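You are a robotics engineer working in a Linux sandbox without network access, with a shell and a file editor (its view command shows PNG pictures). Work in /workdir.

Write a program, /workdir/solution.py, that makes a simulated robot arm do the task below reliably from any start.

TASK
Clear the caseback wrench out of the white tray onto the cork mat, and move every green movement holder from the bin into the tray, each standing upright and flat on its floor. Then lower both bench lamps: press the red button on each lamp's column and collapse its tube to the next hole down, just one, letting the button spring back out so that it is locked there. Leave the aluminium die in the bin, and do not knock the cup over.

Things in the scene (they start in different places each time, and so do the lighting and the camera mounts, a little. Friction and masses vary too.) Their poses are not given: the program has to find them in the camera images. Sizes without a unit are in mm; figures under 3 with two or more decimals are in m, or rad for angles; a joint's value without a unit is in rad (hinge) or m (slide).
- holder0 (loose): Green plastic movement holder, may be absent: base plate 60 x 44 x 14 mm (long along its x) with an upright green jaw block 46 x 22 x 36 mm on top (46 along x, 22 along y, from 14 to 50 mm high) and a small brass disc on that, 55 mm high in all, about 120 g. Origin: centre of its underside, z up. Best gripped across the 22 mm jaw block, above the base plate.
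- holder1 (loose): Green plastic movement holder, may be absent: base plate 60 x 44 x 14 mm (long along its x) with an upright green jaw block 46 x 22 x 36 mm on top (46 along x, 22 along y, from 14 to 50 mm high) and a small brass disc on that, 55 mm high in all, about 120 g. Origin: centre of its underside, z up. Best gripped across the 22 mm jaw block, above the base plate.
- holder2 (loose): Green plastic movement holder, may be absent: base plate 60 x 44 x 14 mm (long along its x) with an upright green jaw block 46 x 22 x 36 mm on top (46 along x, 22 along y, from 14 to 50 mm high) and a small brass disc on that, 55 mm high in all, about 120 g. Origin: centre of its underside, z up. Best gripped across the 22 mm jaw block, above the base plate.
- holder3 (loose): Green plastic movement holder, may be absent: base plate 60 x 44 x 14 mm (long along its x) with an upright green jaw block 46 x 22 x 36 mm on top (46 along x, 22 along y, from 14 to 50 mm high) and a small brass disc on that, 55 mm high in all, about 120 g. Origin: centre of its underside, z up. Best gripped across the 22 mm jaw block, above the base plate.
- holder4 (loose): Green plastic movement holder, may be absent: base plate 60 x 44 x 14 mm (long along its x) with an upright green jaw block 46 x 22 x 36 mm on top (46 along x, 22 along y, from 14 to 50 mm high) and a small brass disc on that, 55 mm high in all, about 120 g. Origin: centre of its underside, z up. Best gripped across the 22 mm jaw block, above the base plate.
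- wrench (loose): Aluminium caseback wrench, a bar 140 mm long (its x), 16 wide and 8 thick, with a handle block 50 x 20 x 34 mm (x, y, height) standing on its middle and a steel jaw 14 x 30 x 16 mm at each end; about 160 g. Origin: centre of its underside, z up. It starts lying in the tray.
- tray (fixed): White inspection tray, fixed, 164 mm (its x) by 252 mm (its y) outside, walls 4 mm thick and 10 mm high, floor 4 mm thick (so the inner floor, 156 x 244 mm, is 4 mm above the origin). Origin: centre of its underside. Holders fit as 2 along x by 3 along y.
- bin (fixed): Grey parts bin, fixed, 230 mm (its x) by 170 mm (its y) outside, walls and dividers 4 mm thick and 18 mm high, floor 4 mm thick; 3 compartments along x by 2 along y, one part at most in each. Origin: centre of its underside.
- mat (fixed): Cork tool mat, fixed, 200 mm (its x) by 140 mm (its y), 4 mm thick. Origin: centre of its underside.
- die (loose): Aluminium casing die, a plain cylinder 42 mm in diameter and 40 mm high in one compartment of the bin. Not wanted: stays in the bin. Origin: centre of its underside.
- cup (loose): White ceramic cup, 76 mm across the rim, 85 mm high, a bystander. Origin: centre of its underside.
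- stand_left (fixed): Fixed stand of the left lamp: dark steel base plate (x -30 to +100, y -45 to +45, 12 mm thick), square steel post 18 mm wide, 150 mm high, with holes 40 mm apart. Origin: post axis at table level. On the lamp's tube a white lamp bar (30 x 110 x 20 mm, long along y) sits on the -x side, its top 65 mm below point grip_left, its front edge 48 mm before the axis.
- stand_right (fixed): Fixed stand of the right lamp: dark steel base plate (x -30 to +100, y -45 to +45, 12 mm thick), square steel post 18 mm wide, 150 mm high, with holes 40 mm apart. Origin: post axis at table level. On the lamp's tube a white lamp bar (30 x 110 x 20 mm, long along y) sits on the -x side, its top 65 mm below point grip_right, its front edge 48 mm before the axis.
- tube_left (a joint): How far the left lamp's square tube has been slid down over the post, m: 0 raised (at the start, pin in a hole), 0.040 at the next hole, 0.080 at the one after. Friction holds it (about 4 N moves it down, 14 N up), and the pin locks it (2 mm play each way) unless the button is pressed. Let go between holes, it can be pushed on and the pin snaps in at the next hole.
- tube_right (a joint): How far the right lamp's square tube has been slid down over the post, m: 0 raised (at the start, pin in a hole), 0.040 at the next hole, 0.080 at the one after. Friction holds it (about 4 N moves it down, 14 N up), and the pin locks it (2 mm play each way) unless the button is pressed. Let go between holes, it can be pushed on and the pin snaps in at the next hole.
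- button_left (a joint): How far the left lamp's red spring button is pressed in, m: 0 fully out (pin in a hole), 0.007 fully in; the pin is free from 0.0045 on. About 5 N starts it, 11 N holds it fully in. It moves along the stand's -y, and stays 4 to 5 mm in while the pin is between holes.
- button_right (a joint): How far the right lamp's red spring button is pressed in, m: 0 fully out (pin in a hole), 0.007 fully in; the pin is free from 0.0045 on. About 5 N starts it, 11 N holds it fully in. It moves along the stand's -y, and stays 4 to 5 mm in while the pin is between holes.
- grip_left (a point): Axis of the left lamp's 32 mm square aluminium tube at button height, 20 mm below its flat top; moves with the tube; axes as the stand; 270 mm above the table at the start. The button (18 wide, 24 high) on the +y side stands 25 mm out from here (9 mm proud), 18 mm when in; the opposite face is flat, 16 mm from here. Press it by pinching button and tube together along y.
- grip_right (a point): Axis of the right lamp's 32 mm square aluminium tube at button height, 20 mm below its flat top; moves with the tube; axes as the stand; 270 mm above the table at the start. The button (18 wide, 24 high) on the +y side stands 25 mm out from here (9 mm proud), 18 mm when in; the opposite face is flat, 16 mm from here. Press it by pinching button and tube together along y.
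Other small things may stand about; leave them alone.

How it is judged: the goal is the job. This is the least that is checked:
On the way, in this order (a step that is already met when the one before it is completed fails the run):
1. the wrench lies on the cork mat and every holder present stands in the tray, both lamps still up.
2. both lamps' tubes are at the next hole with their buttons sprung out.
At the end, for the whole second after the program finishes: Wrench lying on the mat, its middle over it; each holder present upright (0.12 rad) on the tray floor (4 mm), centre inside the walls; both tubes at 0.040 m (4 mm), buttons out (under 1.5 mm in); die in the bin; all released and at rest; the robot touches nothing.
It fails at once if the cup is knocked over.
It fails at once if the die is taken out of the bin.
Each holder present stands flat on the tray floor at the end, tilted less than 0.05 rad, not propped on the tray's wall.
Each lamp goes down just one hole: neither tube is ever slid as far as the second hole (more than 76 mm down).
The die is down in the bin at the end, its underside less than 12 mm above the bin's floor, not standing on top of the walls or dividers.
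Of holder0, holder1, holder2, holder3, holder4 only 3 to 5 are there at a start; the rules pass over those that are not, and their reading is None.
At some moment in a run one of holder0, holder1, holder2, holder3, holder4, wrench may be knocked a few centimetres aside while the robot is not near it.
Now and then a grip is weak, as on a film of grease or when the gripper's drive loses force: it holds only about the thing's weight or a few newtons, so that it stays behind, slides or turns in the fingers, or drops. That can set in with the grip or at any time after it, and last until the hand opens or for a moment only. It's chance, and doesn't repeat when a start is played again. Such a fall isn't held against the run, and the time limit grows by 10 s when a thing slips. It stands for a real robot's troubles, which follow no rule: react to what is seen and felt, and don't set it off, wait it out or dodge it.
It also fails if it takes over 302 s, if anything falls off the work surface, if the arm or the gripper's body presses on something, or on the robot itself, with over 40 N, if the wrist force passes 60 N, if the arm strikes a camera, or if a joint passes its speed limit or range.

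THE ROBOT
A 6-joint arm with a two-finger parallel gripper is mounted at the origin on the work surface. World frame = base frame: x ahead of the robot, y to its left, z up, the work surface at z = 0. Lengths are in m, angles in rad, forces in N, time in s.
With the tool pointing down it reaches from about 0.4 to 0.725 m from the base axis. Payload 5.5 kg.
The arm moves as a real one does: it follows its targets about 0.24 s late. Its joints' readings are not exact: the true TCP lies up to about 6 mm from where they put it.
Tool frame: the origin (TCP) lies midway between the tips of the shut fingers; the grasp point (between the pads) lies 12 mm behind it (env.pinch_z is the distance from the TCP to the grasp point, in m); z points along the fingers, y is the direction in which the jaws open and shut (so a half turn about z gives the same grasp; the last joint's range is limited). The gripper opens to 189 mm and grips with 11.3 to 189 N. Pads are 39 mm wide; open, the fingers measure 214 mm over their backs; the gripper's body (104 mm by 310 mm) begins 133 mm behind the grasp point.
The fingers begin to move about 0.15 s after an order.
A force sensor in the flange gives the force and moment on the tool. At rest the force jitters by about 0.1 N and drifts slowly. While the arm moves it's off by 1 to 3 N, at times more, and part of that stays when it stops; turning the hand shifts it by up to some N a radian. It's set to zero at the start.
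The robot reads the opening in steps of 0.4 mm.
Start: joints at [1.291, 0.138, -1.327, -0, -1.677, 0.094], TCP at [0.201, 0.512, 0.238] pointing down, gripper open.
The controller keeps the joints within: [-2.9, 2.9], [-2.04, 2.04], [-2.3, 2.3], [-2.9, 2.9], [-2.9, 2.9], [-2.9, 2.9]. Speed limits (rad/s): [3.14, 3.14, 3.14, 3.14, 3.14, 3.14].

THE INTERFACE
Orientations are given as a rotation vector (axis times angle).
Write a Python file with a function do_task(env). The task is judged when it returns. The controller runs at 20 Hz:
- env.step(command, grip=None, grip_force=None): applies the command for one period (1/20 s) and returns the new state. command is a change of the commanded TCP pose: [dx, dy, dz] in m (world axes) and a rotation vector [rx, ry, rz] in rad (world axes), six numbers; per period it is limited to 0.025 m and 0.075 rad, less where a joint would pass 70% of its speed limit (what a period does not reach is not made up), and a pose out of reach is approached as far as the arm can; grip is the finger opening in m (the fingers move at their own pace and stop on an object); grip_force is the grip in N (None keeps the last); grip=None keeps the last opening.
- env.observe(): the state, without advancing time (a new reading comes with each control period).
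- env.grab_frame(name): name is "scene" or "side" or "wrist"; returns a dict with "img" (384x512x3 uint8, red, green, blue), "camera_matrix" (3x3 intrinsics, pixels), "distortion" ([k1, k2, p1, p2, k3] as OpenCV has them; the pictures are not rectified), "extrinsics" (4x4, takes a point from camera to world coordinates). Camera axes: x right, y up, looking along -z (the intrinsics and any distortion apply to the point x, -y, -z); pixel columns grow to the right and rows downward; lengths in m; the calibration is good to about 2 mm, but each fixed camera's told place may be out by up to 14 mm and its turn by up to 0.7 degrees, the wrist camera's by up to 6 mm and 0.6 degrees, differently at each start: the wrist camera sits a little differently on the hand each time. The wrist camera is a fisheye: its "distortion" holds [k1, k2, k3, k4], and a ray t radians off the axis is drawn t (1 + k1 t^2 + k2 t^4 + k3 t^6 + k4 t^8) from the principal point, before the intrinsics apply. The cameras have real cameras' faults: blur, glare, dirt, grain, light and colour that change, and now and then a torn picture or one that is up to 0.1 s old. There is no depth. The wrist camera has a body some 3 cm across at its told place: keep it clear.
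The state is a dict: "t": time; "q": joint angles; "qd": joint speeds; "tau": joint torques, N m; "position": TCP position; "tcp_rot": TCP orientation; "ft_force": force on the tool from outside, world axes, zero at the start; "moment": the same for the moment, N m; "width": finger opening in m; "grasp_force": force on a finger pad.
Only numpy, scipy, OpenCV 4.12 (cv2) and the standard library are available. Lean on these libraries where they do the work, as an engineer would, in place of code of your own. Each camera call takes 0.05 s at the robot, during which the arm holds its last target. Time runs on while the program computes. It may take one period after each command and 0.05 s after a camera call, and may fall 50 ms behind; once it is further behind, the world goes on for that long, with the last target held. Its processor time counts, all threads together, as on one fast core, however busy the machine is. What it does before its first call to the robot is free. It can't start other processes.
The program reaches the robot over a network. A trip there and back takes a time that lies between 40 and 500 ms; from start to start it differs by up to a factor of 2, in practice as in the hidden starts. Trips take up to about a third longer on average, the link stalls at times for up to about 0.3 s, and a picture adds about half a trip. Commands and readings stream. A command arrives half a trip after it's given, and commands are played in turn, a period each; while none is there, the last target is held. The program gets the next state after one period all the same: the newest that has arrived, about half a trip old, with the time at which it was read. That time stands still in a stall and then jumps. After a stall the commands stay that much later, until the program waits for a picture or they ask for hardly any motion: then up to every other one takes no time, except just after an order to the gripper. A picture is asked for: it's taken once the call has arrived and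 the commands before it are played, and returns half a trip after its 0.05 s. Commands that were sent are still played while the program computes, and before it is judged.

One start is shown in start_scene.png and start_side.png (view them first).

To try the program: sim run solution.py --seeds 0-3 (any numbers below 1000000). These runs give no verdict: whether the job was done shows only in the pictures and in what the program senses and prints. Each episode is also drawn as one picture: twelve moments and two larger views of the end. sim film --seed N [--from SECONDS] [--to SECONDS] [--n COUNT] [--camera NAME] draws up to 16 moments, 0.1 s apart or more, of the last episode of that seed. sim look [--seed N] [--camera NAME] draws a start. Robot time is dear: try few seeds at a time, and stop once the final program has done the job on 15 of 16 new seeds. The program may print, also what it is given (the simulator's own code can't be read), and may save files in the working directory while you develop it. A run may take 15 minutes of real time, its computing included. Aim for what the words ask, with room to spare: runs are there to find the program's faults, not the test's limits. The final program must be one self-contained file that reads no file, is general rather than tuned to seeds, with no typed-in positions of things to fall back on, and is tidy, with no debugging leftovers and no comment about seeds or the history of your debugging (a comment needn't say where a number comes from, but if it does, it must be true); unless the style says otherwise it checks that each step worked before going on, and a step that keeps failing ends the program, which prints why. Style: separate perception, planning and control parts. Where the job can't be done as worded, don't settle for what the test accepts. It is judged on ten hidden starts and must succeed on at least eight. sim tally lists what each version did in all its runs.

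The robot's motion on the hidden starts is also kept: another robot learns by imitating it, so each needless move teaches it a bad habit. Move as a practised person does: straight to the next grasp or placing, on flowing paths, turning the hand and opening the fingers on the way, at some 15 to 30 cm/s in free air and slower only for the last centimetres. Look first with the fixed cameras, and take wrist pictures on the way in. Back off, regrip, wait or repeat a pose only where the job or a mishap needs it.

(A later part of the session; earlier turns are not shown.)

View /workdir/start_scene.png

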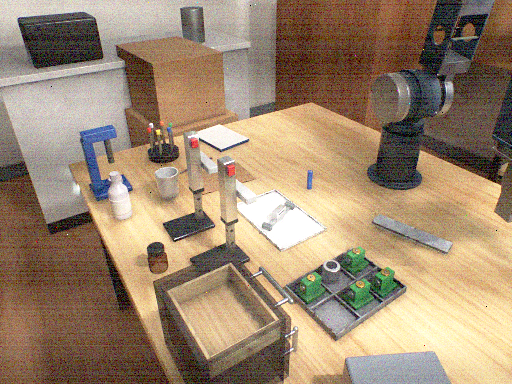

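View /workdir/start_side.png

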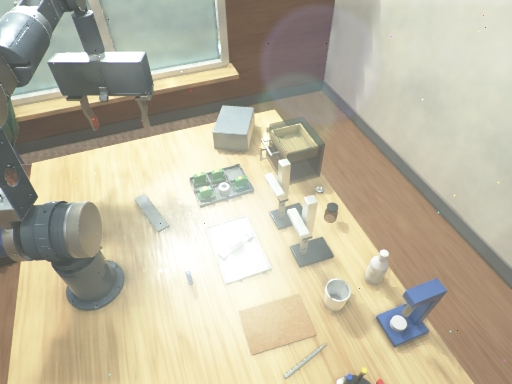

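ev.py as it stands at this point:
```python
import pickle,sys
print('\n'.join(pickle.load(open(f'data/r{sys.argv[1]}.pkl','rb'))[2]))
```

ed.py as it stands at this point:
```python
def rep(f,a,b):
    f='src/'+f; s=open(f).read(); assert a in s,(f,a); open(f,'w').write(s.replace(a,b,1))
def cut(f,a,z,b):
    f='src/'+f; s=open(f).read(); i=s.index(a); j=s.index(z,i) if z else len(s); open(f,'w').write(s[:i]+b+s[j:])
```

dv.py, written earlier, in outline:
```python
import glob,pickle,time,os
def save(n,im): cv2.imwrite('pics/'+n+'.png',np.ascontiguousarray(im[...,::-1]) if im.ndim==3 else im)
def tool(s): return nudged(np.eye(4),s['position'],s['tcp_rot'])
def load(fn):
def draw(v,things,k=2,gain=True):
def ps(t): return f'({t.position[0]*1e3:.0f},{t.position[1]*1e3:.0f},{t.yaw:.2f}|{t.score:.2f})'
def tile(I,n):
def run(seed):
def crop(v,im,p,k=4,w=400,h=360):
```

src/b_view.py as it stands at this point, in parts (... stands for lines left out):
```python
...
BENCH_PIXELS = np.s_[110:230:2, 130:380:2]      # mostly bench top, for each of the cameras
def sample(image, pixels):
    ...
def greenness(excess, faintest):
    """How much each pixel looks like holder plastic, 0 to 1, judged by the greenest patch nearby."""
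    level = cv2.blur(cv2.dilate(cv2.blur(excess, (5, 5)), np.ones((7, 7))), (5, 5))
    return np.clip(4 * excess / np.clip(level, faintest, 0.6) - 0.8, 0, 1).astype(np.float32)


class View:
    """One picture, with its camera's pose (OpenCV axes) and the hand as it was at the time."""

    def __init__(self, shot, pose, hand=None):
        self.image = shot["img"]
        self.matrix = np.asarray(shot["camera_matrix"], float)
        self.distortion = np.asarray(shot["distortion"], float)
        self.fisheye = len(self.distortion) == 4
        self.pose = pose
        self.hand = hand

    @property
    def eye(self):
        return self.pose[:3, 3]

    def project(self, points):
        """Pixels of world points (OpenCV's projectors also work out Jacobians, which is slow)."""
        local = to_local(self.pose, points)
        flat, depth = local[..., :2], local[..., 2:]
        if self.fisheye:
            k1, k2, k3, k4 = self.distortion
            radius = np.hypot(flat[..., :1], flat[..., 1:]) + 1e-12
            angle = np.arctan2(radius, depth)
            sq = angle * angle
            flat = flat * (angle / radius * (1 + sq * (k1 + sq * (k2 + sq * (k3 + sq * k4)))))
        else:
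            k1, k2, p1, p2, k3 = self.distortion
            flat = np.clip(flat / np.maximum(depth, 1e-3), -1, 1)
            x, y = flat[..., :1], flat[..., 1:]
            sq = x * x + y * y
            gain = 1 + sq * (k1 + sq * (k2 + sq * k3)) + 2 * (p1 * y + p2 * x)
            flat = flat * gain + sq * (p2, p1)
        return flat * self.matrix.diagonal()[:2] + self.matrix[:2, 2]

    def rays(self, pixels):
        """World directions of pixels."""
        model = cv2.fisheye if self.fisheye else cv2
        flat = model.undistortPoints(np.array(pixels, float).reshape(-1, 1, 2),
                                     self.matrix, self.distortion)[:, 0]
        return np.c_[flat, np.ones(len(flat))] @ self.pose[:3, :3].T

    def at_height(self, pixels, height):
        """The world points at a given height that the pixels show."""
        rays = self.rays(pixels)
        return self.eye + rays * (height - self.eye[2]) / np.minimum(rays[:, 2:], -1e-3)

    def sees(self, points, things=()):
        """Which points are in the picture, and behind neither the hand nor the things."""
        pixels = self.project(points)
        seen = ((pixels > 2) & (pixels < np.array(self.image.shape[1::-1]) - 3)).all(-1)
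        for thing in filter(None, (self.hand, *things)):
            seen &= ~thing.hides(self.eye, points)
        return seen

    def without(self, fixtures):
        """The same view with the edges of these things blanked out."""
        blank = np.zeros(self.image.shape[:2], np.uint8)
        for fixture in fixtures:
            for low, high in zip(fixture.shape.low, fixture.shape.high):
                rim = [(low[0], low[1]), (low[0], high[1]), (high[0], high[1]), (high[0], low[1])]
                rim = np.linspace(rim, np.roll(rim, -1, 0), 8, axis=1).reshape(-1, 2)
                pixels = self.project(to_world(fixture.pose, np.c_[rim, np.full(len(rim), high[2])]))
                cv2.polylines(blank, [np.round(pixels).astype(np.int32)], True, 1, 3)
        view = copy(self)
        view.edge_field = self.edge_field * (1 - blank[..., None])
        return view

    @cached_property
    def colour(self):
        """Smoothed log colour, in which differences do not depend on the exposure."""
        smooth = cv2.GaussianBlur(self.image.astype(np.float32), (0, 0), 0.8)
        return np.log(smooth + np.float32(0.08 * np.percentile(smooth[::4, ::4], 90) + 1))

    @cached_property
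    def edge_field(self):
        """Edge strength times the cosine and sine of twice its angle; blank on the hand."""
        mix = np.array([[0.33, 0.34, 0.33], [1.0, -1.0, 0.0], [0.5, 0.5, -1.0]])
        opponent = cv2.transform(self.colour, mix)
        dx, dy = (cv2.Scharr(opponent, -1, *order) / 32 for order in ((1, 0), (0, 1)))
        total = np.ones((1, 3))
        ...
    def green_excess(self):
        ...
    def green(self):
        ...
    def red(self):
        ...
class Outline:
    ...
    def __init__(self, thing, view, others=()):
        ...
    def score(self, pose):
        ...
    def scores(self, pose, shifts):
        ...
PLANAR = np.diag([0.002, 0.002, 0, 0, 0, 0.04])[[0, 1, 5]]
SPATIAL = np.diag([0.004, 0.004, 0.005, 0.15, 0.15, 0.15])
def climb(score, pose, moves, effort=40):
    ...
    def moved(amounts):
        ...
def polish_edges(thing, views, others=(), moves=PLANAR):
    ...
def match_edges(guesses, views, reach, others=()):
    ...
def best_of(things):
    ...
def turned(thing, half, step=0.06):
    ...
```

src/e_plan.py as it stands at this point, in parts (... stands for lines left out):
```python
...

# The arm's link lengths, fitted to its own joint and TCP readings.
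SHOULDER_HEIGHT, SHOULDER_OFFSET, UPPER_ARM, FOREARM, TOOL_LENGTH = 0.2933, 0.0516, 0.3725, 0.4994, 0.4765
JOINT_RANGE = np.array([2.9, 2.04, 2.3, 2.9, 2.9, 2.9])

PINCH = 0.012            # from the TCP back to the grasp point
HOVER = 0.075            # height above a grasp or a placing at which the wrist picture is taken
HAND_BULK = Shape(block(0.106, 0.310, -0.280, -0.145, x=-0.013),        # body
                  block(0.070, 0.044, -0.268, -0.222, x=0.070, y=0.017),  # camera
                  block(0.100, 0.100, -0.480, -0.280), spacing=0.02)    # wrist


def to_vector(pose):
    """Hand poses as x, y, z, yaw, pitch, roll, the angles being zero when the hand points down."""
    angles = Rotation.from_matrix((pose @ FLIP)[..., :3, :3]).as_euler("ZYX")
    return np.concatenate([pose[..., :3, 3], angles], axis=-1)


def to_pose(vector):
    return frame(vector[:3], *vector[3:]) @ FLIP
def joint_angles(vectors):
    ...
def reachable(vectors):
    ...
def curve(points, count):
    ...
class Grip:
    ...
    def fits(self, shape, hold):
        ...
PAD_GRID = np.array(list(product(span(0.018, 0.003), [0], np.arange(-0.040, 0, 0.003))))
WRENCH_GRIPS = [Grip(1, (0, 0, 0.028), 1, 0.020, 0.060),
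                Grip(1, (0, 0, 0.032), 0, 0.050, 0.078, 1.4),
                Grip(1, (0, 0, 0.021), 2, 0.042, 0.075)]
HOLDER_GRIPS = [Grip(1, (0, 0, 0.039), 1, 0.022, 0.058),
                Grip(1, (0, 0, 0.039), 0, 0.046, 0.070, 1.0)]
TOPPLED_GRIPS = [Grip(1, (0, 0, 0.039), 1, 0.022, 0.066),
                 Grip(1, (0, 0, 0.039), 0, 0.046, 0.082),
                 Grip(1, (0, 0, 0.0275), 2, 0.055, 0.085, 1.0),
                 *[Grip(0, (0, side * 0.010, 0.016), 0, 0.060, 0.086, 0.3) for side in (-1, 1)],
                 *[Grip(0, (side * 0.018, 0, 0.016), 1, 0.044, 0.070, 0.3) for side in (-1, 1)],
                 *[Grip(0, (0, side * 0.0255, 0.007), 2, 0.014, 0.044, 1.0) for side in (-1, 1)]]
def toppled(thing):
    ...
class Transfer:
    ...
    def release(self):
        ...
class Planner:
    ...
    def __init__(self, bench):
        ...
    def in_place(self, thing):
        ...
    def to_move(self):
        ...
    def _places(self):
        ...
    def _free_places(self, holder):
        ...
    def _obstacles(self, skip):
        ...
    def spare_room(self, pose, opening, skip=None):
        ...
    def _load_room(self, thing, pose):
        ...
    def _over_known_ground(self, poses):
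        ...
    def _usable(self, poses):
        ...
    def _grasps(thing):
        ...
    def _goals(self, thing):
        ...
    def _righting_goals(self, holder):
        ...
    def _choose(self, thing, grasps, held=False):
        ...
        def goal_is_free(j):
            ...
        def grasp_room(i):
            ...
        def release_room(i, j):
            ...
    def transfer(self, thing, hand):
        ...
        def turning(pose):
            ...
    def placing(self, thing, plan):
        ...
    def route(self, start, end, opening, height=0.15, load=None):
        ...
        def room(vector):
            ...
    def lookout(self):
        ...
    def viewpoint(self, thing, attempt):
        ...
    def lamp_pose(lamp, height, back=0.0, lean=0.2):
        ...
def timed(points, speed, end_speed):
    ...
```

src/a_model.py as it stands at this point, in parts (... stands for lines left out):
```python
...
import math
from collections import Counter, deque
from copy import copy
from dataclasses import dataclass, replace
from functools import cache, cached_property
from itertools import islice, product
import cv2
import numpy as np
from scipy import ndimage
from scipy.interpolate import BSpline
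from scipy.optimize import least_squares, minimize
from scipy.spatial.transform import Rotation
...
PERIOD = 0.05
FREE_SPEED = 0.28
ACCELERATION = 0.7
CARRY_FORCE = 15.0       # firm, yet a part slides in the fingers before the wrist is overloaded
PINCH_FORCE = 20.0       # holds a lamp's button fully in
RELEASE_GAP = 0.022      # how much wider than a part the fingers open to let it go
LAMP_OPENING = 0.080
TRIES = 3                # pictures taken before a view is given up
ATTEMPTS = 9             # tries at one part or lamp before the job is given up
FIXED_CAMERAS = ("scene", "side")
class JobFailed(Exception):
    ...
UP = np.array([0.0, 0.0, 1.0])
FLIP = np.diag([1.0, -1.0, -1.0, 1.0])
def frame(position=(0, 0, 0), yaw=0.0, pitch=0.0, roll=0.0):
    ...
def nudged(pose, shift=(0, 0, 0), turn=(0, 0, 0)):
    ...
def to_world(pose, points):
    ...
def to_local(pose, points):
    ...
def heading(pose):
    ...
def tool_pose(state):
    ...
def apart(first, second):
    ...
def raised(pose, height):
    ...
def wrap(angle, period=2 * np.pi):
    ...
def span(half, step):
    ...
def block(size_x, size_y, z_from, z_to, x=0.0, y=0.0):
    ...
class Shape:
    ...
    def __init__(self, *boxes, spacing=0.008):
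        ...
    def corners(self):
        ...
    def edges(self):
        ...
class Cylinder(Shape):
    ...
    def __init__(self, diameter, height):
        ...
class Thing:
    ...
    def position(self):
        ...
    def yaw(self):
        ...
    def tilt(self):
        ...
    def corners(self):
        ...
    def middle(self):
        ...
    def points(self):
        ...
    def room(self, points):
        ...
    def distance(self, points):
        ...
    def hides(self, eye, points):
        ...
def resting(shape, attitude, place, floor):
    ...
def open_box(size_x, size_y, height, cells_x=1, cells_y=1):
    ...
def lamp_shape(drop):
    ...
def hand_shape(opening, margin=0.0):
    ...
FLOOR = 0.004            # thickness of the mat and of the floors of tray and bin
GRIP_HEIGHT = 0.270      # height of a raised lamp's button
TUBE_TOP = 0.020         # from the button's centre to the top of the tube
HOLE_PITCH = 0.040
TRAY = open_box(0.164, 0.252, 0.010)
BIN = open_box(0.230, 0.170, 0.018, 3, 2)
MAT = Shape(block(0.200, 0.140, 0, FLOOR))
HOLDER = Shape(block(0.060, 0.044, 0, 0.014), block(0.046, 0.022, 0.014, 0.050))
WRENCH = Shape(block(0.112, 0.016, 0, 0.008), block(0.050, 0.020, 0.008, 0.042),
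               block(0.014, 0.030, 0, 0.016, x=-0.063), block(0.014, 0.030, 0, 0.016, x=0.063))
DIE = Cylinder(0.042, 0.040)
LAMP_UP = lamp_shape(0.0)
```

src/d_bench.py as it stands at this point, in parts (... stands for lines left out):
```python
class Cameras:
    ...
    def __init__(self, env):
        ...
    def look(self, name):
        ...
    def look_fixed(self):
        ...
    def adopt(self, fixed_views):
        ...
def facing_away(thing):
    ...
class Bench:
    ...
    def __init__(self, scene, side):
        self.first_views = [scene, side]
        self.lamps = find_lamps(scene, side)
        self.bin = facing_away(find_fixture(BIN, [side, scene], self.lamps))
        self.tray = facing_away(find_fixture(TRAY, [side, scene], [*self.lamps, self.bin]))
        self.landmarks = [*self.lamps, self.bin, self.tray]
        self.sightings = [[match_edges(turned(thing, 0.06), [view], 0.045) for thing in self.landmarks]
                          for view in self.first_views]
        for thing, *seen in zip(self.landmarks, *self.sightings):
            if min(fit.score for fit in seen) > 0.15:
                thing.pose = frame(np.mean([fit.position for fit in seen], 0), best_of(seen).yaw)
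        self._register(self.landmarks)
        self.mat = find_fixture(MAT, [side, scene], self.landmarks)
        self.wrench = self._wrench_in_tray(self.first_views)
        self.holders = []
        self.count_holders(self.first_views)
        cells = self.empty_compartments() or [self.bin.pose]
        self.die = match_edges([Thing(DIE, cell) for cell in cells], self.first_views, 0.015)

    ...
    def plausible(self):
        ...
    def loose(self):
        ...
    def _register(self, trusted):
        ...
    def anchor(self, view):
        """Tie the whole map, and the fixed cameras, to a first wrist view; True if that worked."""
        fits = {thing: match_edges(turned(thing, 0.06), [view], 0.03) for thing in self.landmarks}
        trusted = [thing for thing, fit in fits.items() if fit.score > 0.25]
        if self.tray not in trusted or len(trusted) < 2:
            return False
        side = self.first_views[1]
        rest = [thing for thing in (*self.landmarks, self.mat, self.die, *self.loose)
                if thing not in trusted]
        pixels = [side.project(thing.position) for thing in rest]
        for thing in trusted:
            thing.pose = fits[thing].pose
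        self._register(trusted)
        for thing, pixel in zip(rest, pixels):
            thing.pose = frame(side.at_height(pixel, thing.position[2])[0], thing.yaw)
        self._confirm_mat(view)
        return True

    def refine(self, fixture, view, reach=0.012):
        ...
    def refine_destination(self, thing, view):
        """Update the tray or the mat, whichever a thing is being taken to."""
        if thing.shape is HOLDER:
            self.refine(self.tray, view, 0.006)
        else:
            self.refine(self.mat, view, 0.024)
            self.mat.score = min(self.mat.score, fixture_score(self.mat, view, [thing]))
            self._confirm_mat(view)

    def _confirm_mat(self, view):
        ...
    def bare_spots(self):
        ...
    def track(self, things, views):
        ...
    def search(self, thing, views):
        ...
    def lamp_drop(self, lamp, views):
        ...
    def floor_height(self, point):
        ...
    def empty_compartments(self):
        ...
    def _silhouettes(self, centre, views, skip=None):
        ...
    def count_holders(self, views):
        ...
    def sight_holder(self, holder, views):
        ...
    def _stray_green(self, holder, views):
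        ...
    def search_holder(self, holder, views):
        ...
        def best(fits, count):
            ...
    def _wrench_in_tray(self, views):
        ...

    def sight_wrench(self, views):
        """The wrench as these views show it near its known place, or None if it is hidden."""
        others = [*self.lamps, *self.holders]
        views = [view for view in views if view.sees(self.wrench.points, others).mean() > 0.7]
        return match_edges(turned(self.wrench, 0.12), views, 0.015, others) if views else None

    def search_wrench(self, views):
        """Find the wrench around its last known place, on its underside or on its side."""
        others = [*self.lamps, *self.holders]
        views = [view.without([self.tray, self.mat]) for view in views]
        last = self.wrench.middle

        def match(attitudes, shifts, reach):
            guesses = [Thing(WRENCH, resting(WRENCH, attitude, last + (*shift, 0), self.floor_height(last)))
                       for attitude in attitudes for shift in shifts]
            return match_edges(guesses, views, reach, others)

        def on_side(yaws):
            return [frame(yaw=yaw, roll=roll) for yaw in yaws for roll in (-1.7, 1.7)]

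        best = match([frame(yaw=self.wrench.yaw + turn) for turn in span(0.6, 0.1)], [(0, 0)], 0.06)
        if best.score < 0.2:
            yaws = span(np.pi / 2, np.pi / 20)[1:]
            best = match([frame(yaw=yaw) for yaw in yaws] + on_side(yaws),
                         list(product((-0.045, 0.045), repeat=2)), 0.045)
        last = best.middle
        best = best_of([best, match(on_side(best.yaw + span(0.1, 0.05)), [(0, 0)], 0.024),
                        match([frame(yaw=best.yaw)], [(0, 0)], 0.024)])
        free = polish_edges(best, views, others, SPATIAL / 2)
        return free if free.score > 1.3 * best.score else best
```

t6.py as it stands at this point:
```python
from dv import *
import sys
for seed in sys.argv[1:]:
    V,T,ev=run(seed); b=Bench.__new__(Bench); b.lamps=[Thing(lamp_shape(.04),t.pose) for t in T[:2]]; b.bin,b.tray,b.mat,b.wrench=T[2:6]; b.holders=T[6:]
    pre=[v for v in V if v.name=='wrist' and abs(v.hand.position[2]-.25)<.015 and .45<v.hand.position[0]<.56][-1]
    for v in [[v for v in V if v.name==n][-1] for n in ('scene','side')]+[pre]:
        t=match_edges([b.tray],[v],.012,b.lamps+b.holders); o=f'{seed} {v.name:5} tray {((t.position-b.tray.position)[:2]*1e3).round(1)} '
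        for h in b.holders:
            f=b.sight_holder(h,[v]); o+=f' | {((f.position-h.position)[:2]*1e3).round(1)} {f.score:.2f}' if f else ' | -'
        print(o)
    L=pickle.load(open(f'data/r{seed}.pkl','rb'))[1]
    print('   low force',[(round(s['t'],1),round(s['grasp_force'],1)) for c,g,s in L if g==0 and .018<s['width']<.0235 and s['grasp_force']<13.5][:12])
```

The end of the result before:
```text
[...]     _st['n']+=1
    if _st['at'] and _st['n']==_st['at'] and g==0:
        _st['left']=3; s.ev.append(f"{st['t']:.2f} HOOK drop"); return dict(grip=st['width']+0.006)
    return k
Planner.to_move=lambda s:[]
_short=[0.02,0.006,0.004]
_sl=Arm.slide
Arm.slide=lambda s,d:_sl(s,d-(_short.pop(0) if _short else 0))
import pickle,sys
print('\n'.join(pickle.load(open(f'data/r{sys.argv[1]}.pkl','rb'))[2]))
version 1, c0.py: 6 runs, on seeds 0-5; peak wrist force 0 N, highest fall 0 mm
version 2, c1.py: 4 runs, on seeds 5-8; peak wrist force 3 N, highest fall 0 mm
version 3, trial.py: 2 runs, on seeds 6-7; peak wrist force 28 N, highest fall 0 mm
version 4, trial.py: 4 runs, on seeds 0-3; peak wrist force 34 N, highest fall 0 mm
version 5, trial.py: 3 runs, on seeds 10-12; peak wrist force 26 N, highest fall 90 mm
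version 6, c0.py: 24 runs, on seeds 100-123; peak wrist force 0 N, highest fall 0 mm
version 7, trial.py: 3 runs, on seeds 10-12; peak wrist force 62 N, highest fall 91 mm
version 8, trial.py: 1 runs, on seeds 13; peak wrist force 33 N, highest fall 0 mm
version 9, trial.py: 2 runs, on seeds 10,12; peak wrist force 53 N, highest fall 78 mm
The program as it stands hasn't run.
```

```bash
cd /workdir && cat > t11.py <<'E'
import pickle,numpy as np
for s in (0,1,2,3,6,7,10,13):
    F,L,ev,X=pickle.load(open(f'data/r{s}.pkl','rb'))
    i=0
    while i<len(L):
        if L[i][1]==0.0435:
            j=i
            while j<len(L) and L[j][1]==0.0435: j+=1
            print(s,' '.join(f"{l[2]['width']*1e3:.1f}/{l[2]['grasp_force']:.1f}" for l in L[max(i,j-7):j+10]))
            i=j
        i+=1
    print([e for e in ev if 'lamp_drop' in e and print('   ',e.split('=>')[1])])
E
python3 t11.py; python3 ev.py 12 | cut -c1-220 | tail -45
```

```text
0 33.9/20.0 35.9/4.9 40.6/3.7 42.1/3.3 43.3/3.0 43.3/3.0 43.7/3.0 43.7/3.0 43.7/3.0 43.7/3.0 43.7/3.0 43.7/3.0 44.9/2.7 53.8/0.0 62.0/0.0 75.3/0.0 78.0/0.0
0 34.7/20.0 34.7/20.0 39.0/3.6 41.3/3.0 42.9/2.6 43.3/2.6 43.7/2.5 43.7/2.5 43.7/2.5 43.7/2.5 43.7/2.5 43.7/2.5 44.9/2.3 55.8/0.0 68.6/0.0 75.3/0.0 78.8/0.0
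     0.0400  cpu0.03
     0.0390  cpu0.02
[]
1 33.9/20.0 34.3/6.2 37.4/4.5 42.5/3.1 43.3/3.0 43.3/2.9 43.7/2.9 43.7/2.9 43.7/2.9 43.7/2.9 43.7/2.9 43.7/2.9 43.7/2.9 44.1/2.8 51.9/0.0 64.4/0.0 72.1/0.0
1 33.9/20.0 34.3/6.5 39.8/3.9 42.1/3.4 42.9/3.2 43.3/3.1 43.7/3.1 43.7/3.1 43.7/3.1 43.7/3.1 43.7/3.1 43.7/3.1 43.7/3.1 44.1/3.0 49.9/0.0 64.4/0.0 72.1/0.0
     0.0410  cpu0.03
     0.0430  cpu0.02
[]
2 33.9/20.0 33.9/20.0 37.4/4.8 41.7/3.8 42.9/3.7 43.3/3.6 43.7/3.6 43.7/3.6 43.7/3.6 43.7/3.6 43.7/3.6 43.7/3.6 43.7/3.6 47.2/2.8 57.7/0.0 70.6/0.0 76.8/0.0
2 33.9/20.0 33.9/20.0 34.3/6.6 41.0/3.7 42.9/3.3 43.3/3.2 43.3/3.2 43.7/3.1 43.7/3.1 43.7/3.1 43.7/3.1 43.7/3.1 43.7/3.1 47.2/2.4 60.1/0.0 72.1/0.0 76.0/0.0
     0.0410  cpu0.03
     0.0420  cpu0.02
[]
3 35.9/20.0 35.9/20.0 41.0/2.9 42.5/2.5 43.3/2.3 43.3/2.3 43.7/2.3 43.7/2.3 43.7/2.3 43.7/2.3 43.7/2.3 43.7/2.3 44.1/0.0 49.9/0.0 57.7/0.0 73.3/0.0 77.6/0.0
3 33.9/20.0 33.9/20.0 39.8/4.0 42.5/3.4 42.9/3.3 43.3/3.2 43.7/3.2 43.7/3.2 43.7/3.2 43.7/3.2 43.7/3.2 43.7/3.2 44.1/3.1 47.2/2.4 62.0/0.0 74.5/0.0 77.6/0.0
     0.0420  cpu0.04
     0.0410  cpu0.02
[]
     0.0400  cpu0.04
     0.0360  cpu0.01
[]
     0.0380  cpu0.03
     0.0360  cpu0.01
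[]
10 33.9/20.0 33.9/20.0 39.8/3.6 42.5/3.0 43.3/2.9 43.3/2.8 43.7/2.8 43.7/2.8 43.7/2.8 43.7/2.8 43.7/2.8 43.7/2.8 43.7/2.8 43.7/2.8 43.7/2.8 64.4/0.0 74.5/0.0
10 33.9/20.0 35.1/5.3 40.6/4.2 42.5/3.8 43.3/3.7 43.3/3.6 43.7/3.6 43.7/3.6 43.7/3.6 43.7/3.6 43.7/3.6 43.7/3.6 44.9/3.4 50.3/1.7 64.4/0.0 74.5/0.0 78.4/0.0
     0.0410  cpu0.09
     0.0420  cpu0.03
[]
13 33.9/20.0 33.9/20.0 37.0/4.6 41.0/2.7 42.9/0.2 43.3/0.0 43.3/0.0 43.3/0.0 43.7/0.0 43.7/0.1 43.7/0.2 43.7/0.3 43.7/0.3 43.7/0.4 49.9/0.0 64.4/0.0 73.3/0.0
13 33.9/20.0 33.9/20.0 38.2/4.1 42.1/0.0 42.9/0.0 43.3/0.0 43.3/0.0 43.3/0.0 43.7/0.0 43.7/0.0 43.7/0.0 43.7/0.0 43.7/0.0 44.1/0.0 49.9/0.0 62.0/0.0 73.3/0.0
13 33.9/20.0 34.3/5.3 39.4/4.2 41.7/2.5 42.9/1.6 43.3/1.3 43.3/1.3 43.7/1.3 43.7/1.1 43.7/0.8 43.7/0.7 43.7/0.5 43.7/0.4 49.9/0.0 62.0/0.0 73.3/0.0 77.6/0.0
     0.0210  cpu0.08
     0.0000  cpu0.02
     0.0350  cpu0.10
     0.0000  cpu0.02
     0.0440  cpu0.09
     0.0350  cpu0.03
[]
start [L(673.8,42.8,0 y-0.04 t0.00|0.48) L(678.3,-125.3,0 y-0.17 t0.00|0.62) B(492.8,279.1,0 y-0.13 t0.00|0.47) T(485.1,4.9,0 y-0.07 t0.00|0.62) M(516.5,-291.7,0 y0.01 t0.00|0.30) D(417.8,254.1,4 y-0.12 t0.00|0.69) W(491
2.08 f2 Planner.transfer [W(491.3,57.4,4 y0.91 t0.00|0.25) ] => ax1 [0.493, 0.06, 0.02, 0.913, -0.24, 0.0]->[0.519, -0.292, 0.02, 0.008, -0.24, 0.0]  cpu0.05
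2.08 f2 Planner.route [  0.0600 0.2100] => [  ]  cpu0.01
5.21 f3 Bench.anchor [] => True  cpu0.15
5.21 f3 Planner.transfer [W(497.6,49.7,4 y0.91 t0.00|0.25) ] => ax1 [0.499, 0.052, 0.02, 0.913, -0.24, 0.0]->[0.522, -0.302, 0.02, 0.008, -0.24, 0.0]  cpu0.03
5.21 f3 Bench.sight_wrench [[]] => W(496.3,50.7,4 y0.89 t0.00|0.24)  cpu0.01
5.26 f3 Planner.transfer [W(497.6,49.7,4 y0.91 t0.00|0.25) ] => ax1 [0.499, 0.052, 0.02, 0.913, -0.24, 0.0]->[0.522, -0.302, 0.02, 0.008, -0.24, 0.0]  cpu0.03
5.26 f3 Planner.route [  0.0600 0.1580 None] => [  ]  cpu0.01
6.67 f3 Arm.approach [[  ] 0.0300] => True  cpu0.04
7.21 f3 Arm.grasp [15.0000] => 0.0199  cpu0.02
7.21 f3 Job.pick [W(497.6,49.7,4 y0.91 t0.00|0.25) ax1 [0.499, 0.052, 0.02, 0.913, -0.24, 0.0]->[0.522, -0.302, 0.02, 0.008, -0.24, 0.0]] => True  cpu0.06
7.21 f3 Planner.route [  0.0200] => [  ]  cpu0.02
8.07 HOOK drop
11.07 f6 Bench.search [W(507.4,-90.4,130 y0.55 t0.01|0.25) [  ]] => None [W(630.3,-3.6,17 y1.12 t1.70|0.16) [  ]] cpu1.59
11.07 f6 Job.place [W(497.6,49.7,4 y0.91 t0.00|0.25) ax1 [0.499, 0.052, 0.02, 0.913, -0.24, 0.0]->[0.522, -0.302, 0.02, 0.008, -0.24, 0.0]] => None  cpu1.69
11.07 f6 Planner.transfer [W(630.3,-3.6,17 y1.12 t1.70|0.16) ] => None  cpu0.02
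11.07 f6 Planner.route [  0.0600 0.1500] => [  ]  cpu0.01
15.18 f9 Bench.search [W(630.3,-3.6,17 y1.12 t1.70|0.16) [  ]] => None [W(632.1,10.0,17 y1.30 t1.70|0.21) [  ]] cpu2.30
15.18 f9 Planner.transfer [W(632.1,10.0,17 y1.30 t1.70|0.21) ] => None  cpu0.02
15.18 f9 Planner.route [  0.0800 0.1500] => [  ]  cpu0.01
17.98 f12 Bench.search [W(632.1,10.0,17 y1.30 t1.70|0.21) [  ]] => None [W(694.0,-20.0,17 y-0.02 t1.70|0.24) [  ]] cpu1.38
17.98 f12 Planner.transfer [W(694.0,-20.0,17 y-0.02 t1.70|0.24) ] => None  cpu0.03
17.98 f12 Planner.route [  0.0800 0.1500] => [  ]  cpu0.01
19.94 f15 Bench.search [W(694.0,-20.0,17 y-0.02 t1.70|0.24) [  ]] => None [W(732.8,-106.6,0 y-0.06 t0.00|0.21) [  ]] cpu0.37
19.94 f15 Planner.transfer [W(732.8,-106.6,0 y-0.06 t0.00|0.21) ] => None  cpu0.03
19.94 f15 Planner.route [  0.0800 0.1500] => [  ]  cpu0.01
23.73 f18 Bench.search [W(732.8,-106.6,0 y-0.06 t0.00|0.21) [  ]] => None [W(661.0,-119.0,0 y1.45 t0.00|0.21) [  ]] cpu2.15
23.73 f18 Planner.transfer [W(661.0,-119.0,0 y1.45 t0.00|0.21) ] => None  cpu0.05
23.73 f18 Planner.route [  0.0800 0.1500] => [  ]  cpu0.01
26.27 f21 Bench.search [W(661.0,-119.0,0 y1.45 t0.00|0.21) [  ]] => None [W(646.8,-144.4,-10 y1.27 t1.23|0.31) [  ]] cpu1.53
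26.27 f21 Planner.transfer [W(646.8,-144.4,-10 y1.27 t1.23|0.31) ] => None  cpu0.02
26.27 f21 Planner.route [  0.0800 0.1500] => [  ]  cpu0.01
29.08 f24 Bench.search [W(646.8,-144.4,-10 y1.27 t1.23|0.31) [  ]] => None [W(705.7,-190.0,2 y-0.10 t1.72|0.37) [  ]] cpu2.03
29.08 f24 Planner.transfer [W(705.7,-190.0,2 y-0.10 t1.72|0.37) ] => None  cpu0.02
29.08 f24 Planner.route [  0.0800 0.1500] => [  ]  cpu0.01
31.66 f27 Bench.search [W(705.7,-190.0,2 y-0.10 t1.72|0.37) [  ]] => None [W(637.6,-157.7,17 y1.32 t1.70|0.24) [  ]] cpu1.61
31.66 f27 Planner.transfer [W(637.6,-157.7,17 y1.32 t1.70|0.24) ] => None  cpu0.02
31.66 f27 Planner.route [  0.0800 0.1500] => [  ]  cpu0.01
34.55 f30 Bench.search [W(637.6,-157.7,17 y1.32 t1.70|0.24) [  ]] => None [W(705.2,-190.3,3 y-0.12 t1.91|0.38) [  ]] cpu2.24
34.55 f30 Planner.transfer [W(705.2,-190.3,3 y-0.12 t1.91|0.38) ] => None  cpu0.02
end [L(682.5,33.0,0 y-0.03 t0.00|0.48) L(683.7,-138.1,0 y-0.16 t0.00|0.62) B(500.4,274.0,0 y-0.12 t0.00|0.47) T(490.1,-1.1,0 y-0.08 t0.00|0.62) M(519.5,-302.2,0 y0.01 t0.00|0.30) W(705.2,-190.3,3 y-0.12 t1.91|0.38) H(498
```

```bash
cd /workdir && cat > e1.py <<'E'
from ed import *
cut('b_view.py','    def without(self, fixtures):','    @cached_property\n    def colour','''    def _without(self, things):
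        """The edge field, blank on these things."""
        keep = np.ones(self.image.shape[:2], np.uint8)
        for box in np.vstack([thing.corners for thing in things]):
            cv2.fillConvexPoly(keep, cv2.convexHull(np.int32(self.project(box).round())), 0)
        return self.edge_field * cv2.erode(keep, np.ones((3, 3)))[..., None]

    def news(self, before, gone, known):
        """This view with only the edges that an earlier one lacks and no known thing explains."""
        field = self._without(known)
        old = (field * before._without([gone])).sum(-1) / ((field * field).sum(-1) + 1e-6)
        view = copy(self)
        view.edge_field = field * np.clip(1 - 1.5 * old, 0, 1)[..., None]
        return view

''')
E
python3 e1.py; cat > t12.py <<'E'
from dv import *
V,T,ev=run(12)
b=Bench(V[1],V[2]) if V[1].name=='scene' else None
print([v.name for v in V[:10]])
W=b.wrench
I=[]
for i in (4,5,11,12):
    v=V[i]; bf=V[1] if v.name=='scene' else V[2]
    n=v.news(bf,W,b.holders)
    e=np.clip(np.linalg.norm(n.edge_field,axis=-1)*255,0,255).astype(np.uint8)
    I+=[draw(v,[],1),np.dstack([e]*3)]
save('a',tile(I,4))
E
python3 t12.py
```

View /workdir/pics/a.png

```text
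['wrist', 'scene', 'side', 'wrist', 'scene', 'side', 'wrist', 'wrist', 'scene', 'side']
```

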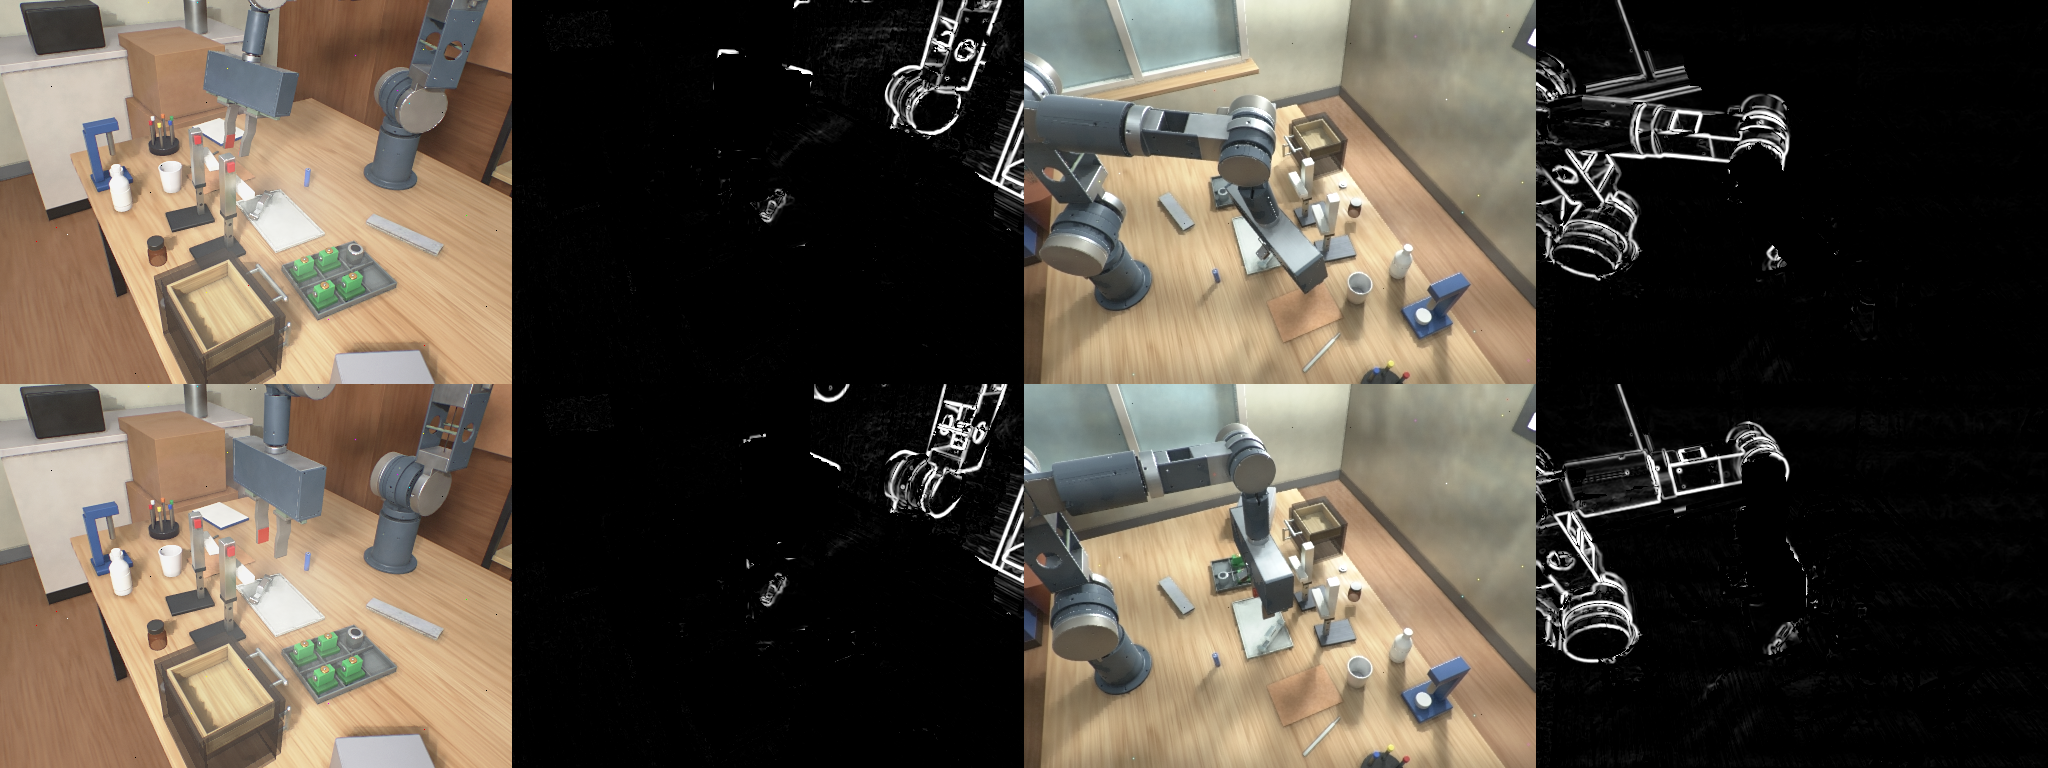

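```bash
cd /workdir && cat > e1.py <<'E'
from ed import *
rep('b_view.py','cv2.erode(keep, np.ones((3, 3)))','cv2.erode(keep, np.ones((5, 5)))')
cut('e_plan.py','HAND_BULK = Shape(','\n\ndef to_vector','')
rep('a_model.py','LAMP_UP = lamp_shape(0.0)\n','''LAMP_UP = lamp_shape(0.0)
HAND_BULK = Shape(block(0.106, 0.310, -0.280, -0.145, x=-0.013),          # body
                  block(0.070, 0.044, -0.268, -0.222, x=0.070, y=0.017),  # camera
                  block(0.100, 0.100, -0.480, -0.280), spacing=0.02)      # wrist
''')
cut('d_bench.py','    def search_wrench(',None,'''    def _changed_spots(self, news):
        """The places within reach where the fixed views agree best that something is new."""
        grid = np.dstack(np.meshgrid(span(0.7, 0.008), span(0.7, 0.008), 0.015))
        votes = sum(np.sqrt(sample(cv2.GaussianBlur(np.linalg.norm(view.edge_field, axis=-1), (0, 0), 7),
                                   view.project(grid))) for view in news)
        tops = peaks(votes, within_reach(grid, 0.3, 0.75), 11, 3)
        return [grid[top] for top in tops if votes[top] > 0.7 * votes[tops[0]]]

    def search_wrench(self, views):
        """Find the wrench, on its underside or on its side, given both fixed views and a wrist view."""
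        others = [*self.lamps, *self.holders]
        *fixed, wrist = views
        news = [view.news(before, self.first_wrench, [*others, Thing(HAND_BULK, view.hand.pose)])
                for view, before in zip(fixed, self.first_views)]

        def match(spot, yaws, roll, views, reach):
            poses = [resting(WRENCH, frame(yaw=yaw, roll=roll), spot, self.floor_height(spot)) for yaw in yaws]
            return match_edges([Thing(WRENCH, pose) for pose in poses], views, reach, others)

        views = [*news, wrist]
        fits = [match(spot, span(np.pi / 2, np.pi / 24)[1:], roll, views, 0.03)
                for spot in self._changed_spots(news) for roll in (0, -1.7, 1.7)]
        best = best_of(fits)
        free = polish_edges(best, views, others, SPATIAL / 2)
        return free if free.score > 1.3 * best.score else best


''')
rep('d_bench.py','''        self._confirm_mat(view)
        return True''','''        self.first_wrench.pose = self.wrench.pose
        self._confirm_mat(view)
        return True''')
rep('d_bench.py','''        self.holders = []
''','''        self.first_wrench = copy(self.wrench)
        self.holders = []
''')
E
python3 e1.py; cat > t12.py <<'E'
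from dv import *
import sys
I=[]
for seed in map(int,sys.argv[1:]):
    V,T,ev=run(seed); V0=load(f'data/r{seed}.pkl')
    k=[v.name for v in V].index('scene')
    b=Bench(V0[k],V0[k+1]); b.anchor(V[k+2]); 
    n=0
    for i in range(k+2,len(V)-1):
        if V[i].name!='scene': continue
        if seed!=12 and i<len(V)-3: continue
        if seed!=12:
            b.holders=[t for t in T if t.shape is HOLDER]
            for l in b.lamps: l.shape=lamp_shape(.04)
        w=min([v for v in V if v.name=='wrist'],key=lambda v:abs(v.s['t']-V[i].s['t']))
        t=time.process_time(); vs=[V[i],V[i+1],w]; f=b.search_wrench(vs)
        print(seed,i,ps(f),round(f.tilt,2),round(f.position[2],3),f.middle,'cpu',round(time.process_time()-t,2),'final',[ps(t) for t in T if t.shape is WRENCH])
        b.wrench.pose=f.pose; s=b.sight_wrench([w]); print('   sight',s and ps(s))
        if n<3: I+=[crop(v,draw(v,[f],4),f.middle) for v in vs]
        n+=1
save('a',tile(I[:18],6 if len(I)>9 else 3))
E
python3 t12.py 12 0 1 2 3 10
```

View /workdir/pics/a.png

```text
12 4 (369,540,-0.60|0.09) 0.0 0.0 [0.3694 0.5398 0.02  ] cpu 0.95 final ['(705,-190,-0.12|0.00)']
   sight (376,517,-0.52|0.00)
12 8 (505,-71,0.64|0.18) 0.0 0.004 [ 0.5048 -0.0711  0.024 ] cpu 0.46 final ['(705,-190,-0.12|0.00)']
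   sight (505,-71,0.64|0.26)
12 11 (507,-70,0.62|0.20) 0.0 0.004 [ 0.5067 -0.0705  0.024 ] cpu 0.44 final ['(705,-190,-0.12|0.00)']
   sight (507,-71,0.62|0.32)
12 14 (505,-71,0.64|0.20) 0.0 0.004 [ 0.5054 -0.071   0.024 ] cpu 0.45 final ['(705,-190,-0.12|0.00)']
   sight (505,-71,0.64|0.29)
12 17 (482,-130,-0.11|0.14) 1.46 0.022 [ 0.4833 -0.11    0.0236] cpu 0.45 final ['(705,-190,-0.12|0.00)']
   sight (482,-130,-0.11|0.55)
12 20 (507,-70,0.63|0.19) 0.0 0.004 [ 0.5068 -0.0702  0.024 ] cpu 0.46 final ['(705,-190,-0.12|0.00)']
   sight (507,-70,0.63|0.30)
12 23 (494,-131,-0.07|0.16) 1.36 0.018 [ 0.4949 -0.1116  0.0217] cpu 0.46 final ['(705,-190,-0.12|0.00)']
   sight (492,-131,-0.07|0.57)
12 26 (483,-130,-0.07|0.13) 1.7 0.021 [ 0.484  -0.1097  0.0184] cpu 0.47 final ['(705,-190,-0.12|0.00)']
   sight (483,-130,-0.07|0.39)
12 29 (489,-79,0.50|0.12) 0.0 0.004 [ 0.4886 -0.0787  0.024 ] cpu 0.65 final ['(705,-190,-0.12|0.00)']
   sight (504,-70,0.64|0.36)
0 31 (508,-300,-0.13|0.19) 0.0 0.004 [ 0.5084 -0.3001  0.024 ] cpu 0.77 final ['(507,-304,-0.13|0.00)']
   sight None
1 19 (505,-329,-0.00|0.25) 0.0 0.004 [ 0.5048 -0.3294  0.024 ] cpu 0.37 final ['(506,-332,0.01|0.00)']
   sight None
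2 30 (477,-287,-0.07|0.20) 0.0 0.004 [ 0.4771 -0.287   0.024 ] cpu 0.59 final ['(477,-287,-0.08|0.00)']
   sight None
3 17 (503,-286,-0.17|0.09) 1.7 0.021 [ 0.4995 -0.3057  0.0184] cpu 0.83 final ['(502,-277,0.00|0.00)']
   sight None
10 52 (499,-299,-0.03|0.18) 0.0 0.004 [ 0.499  -0.2993  0.024 ] cpu 0.98 final ['(496,-306,-0.03|0.00)']
   sight None
```

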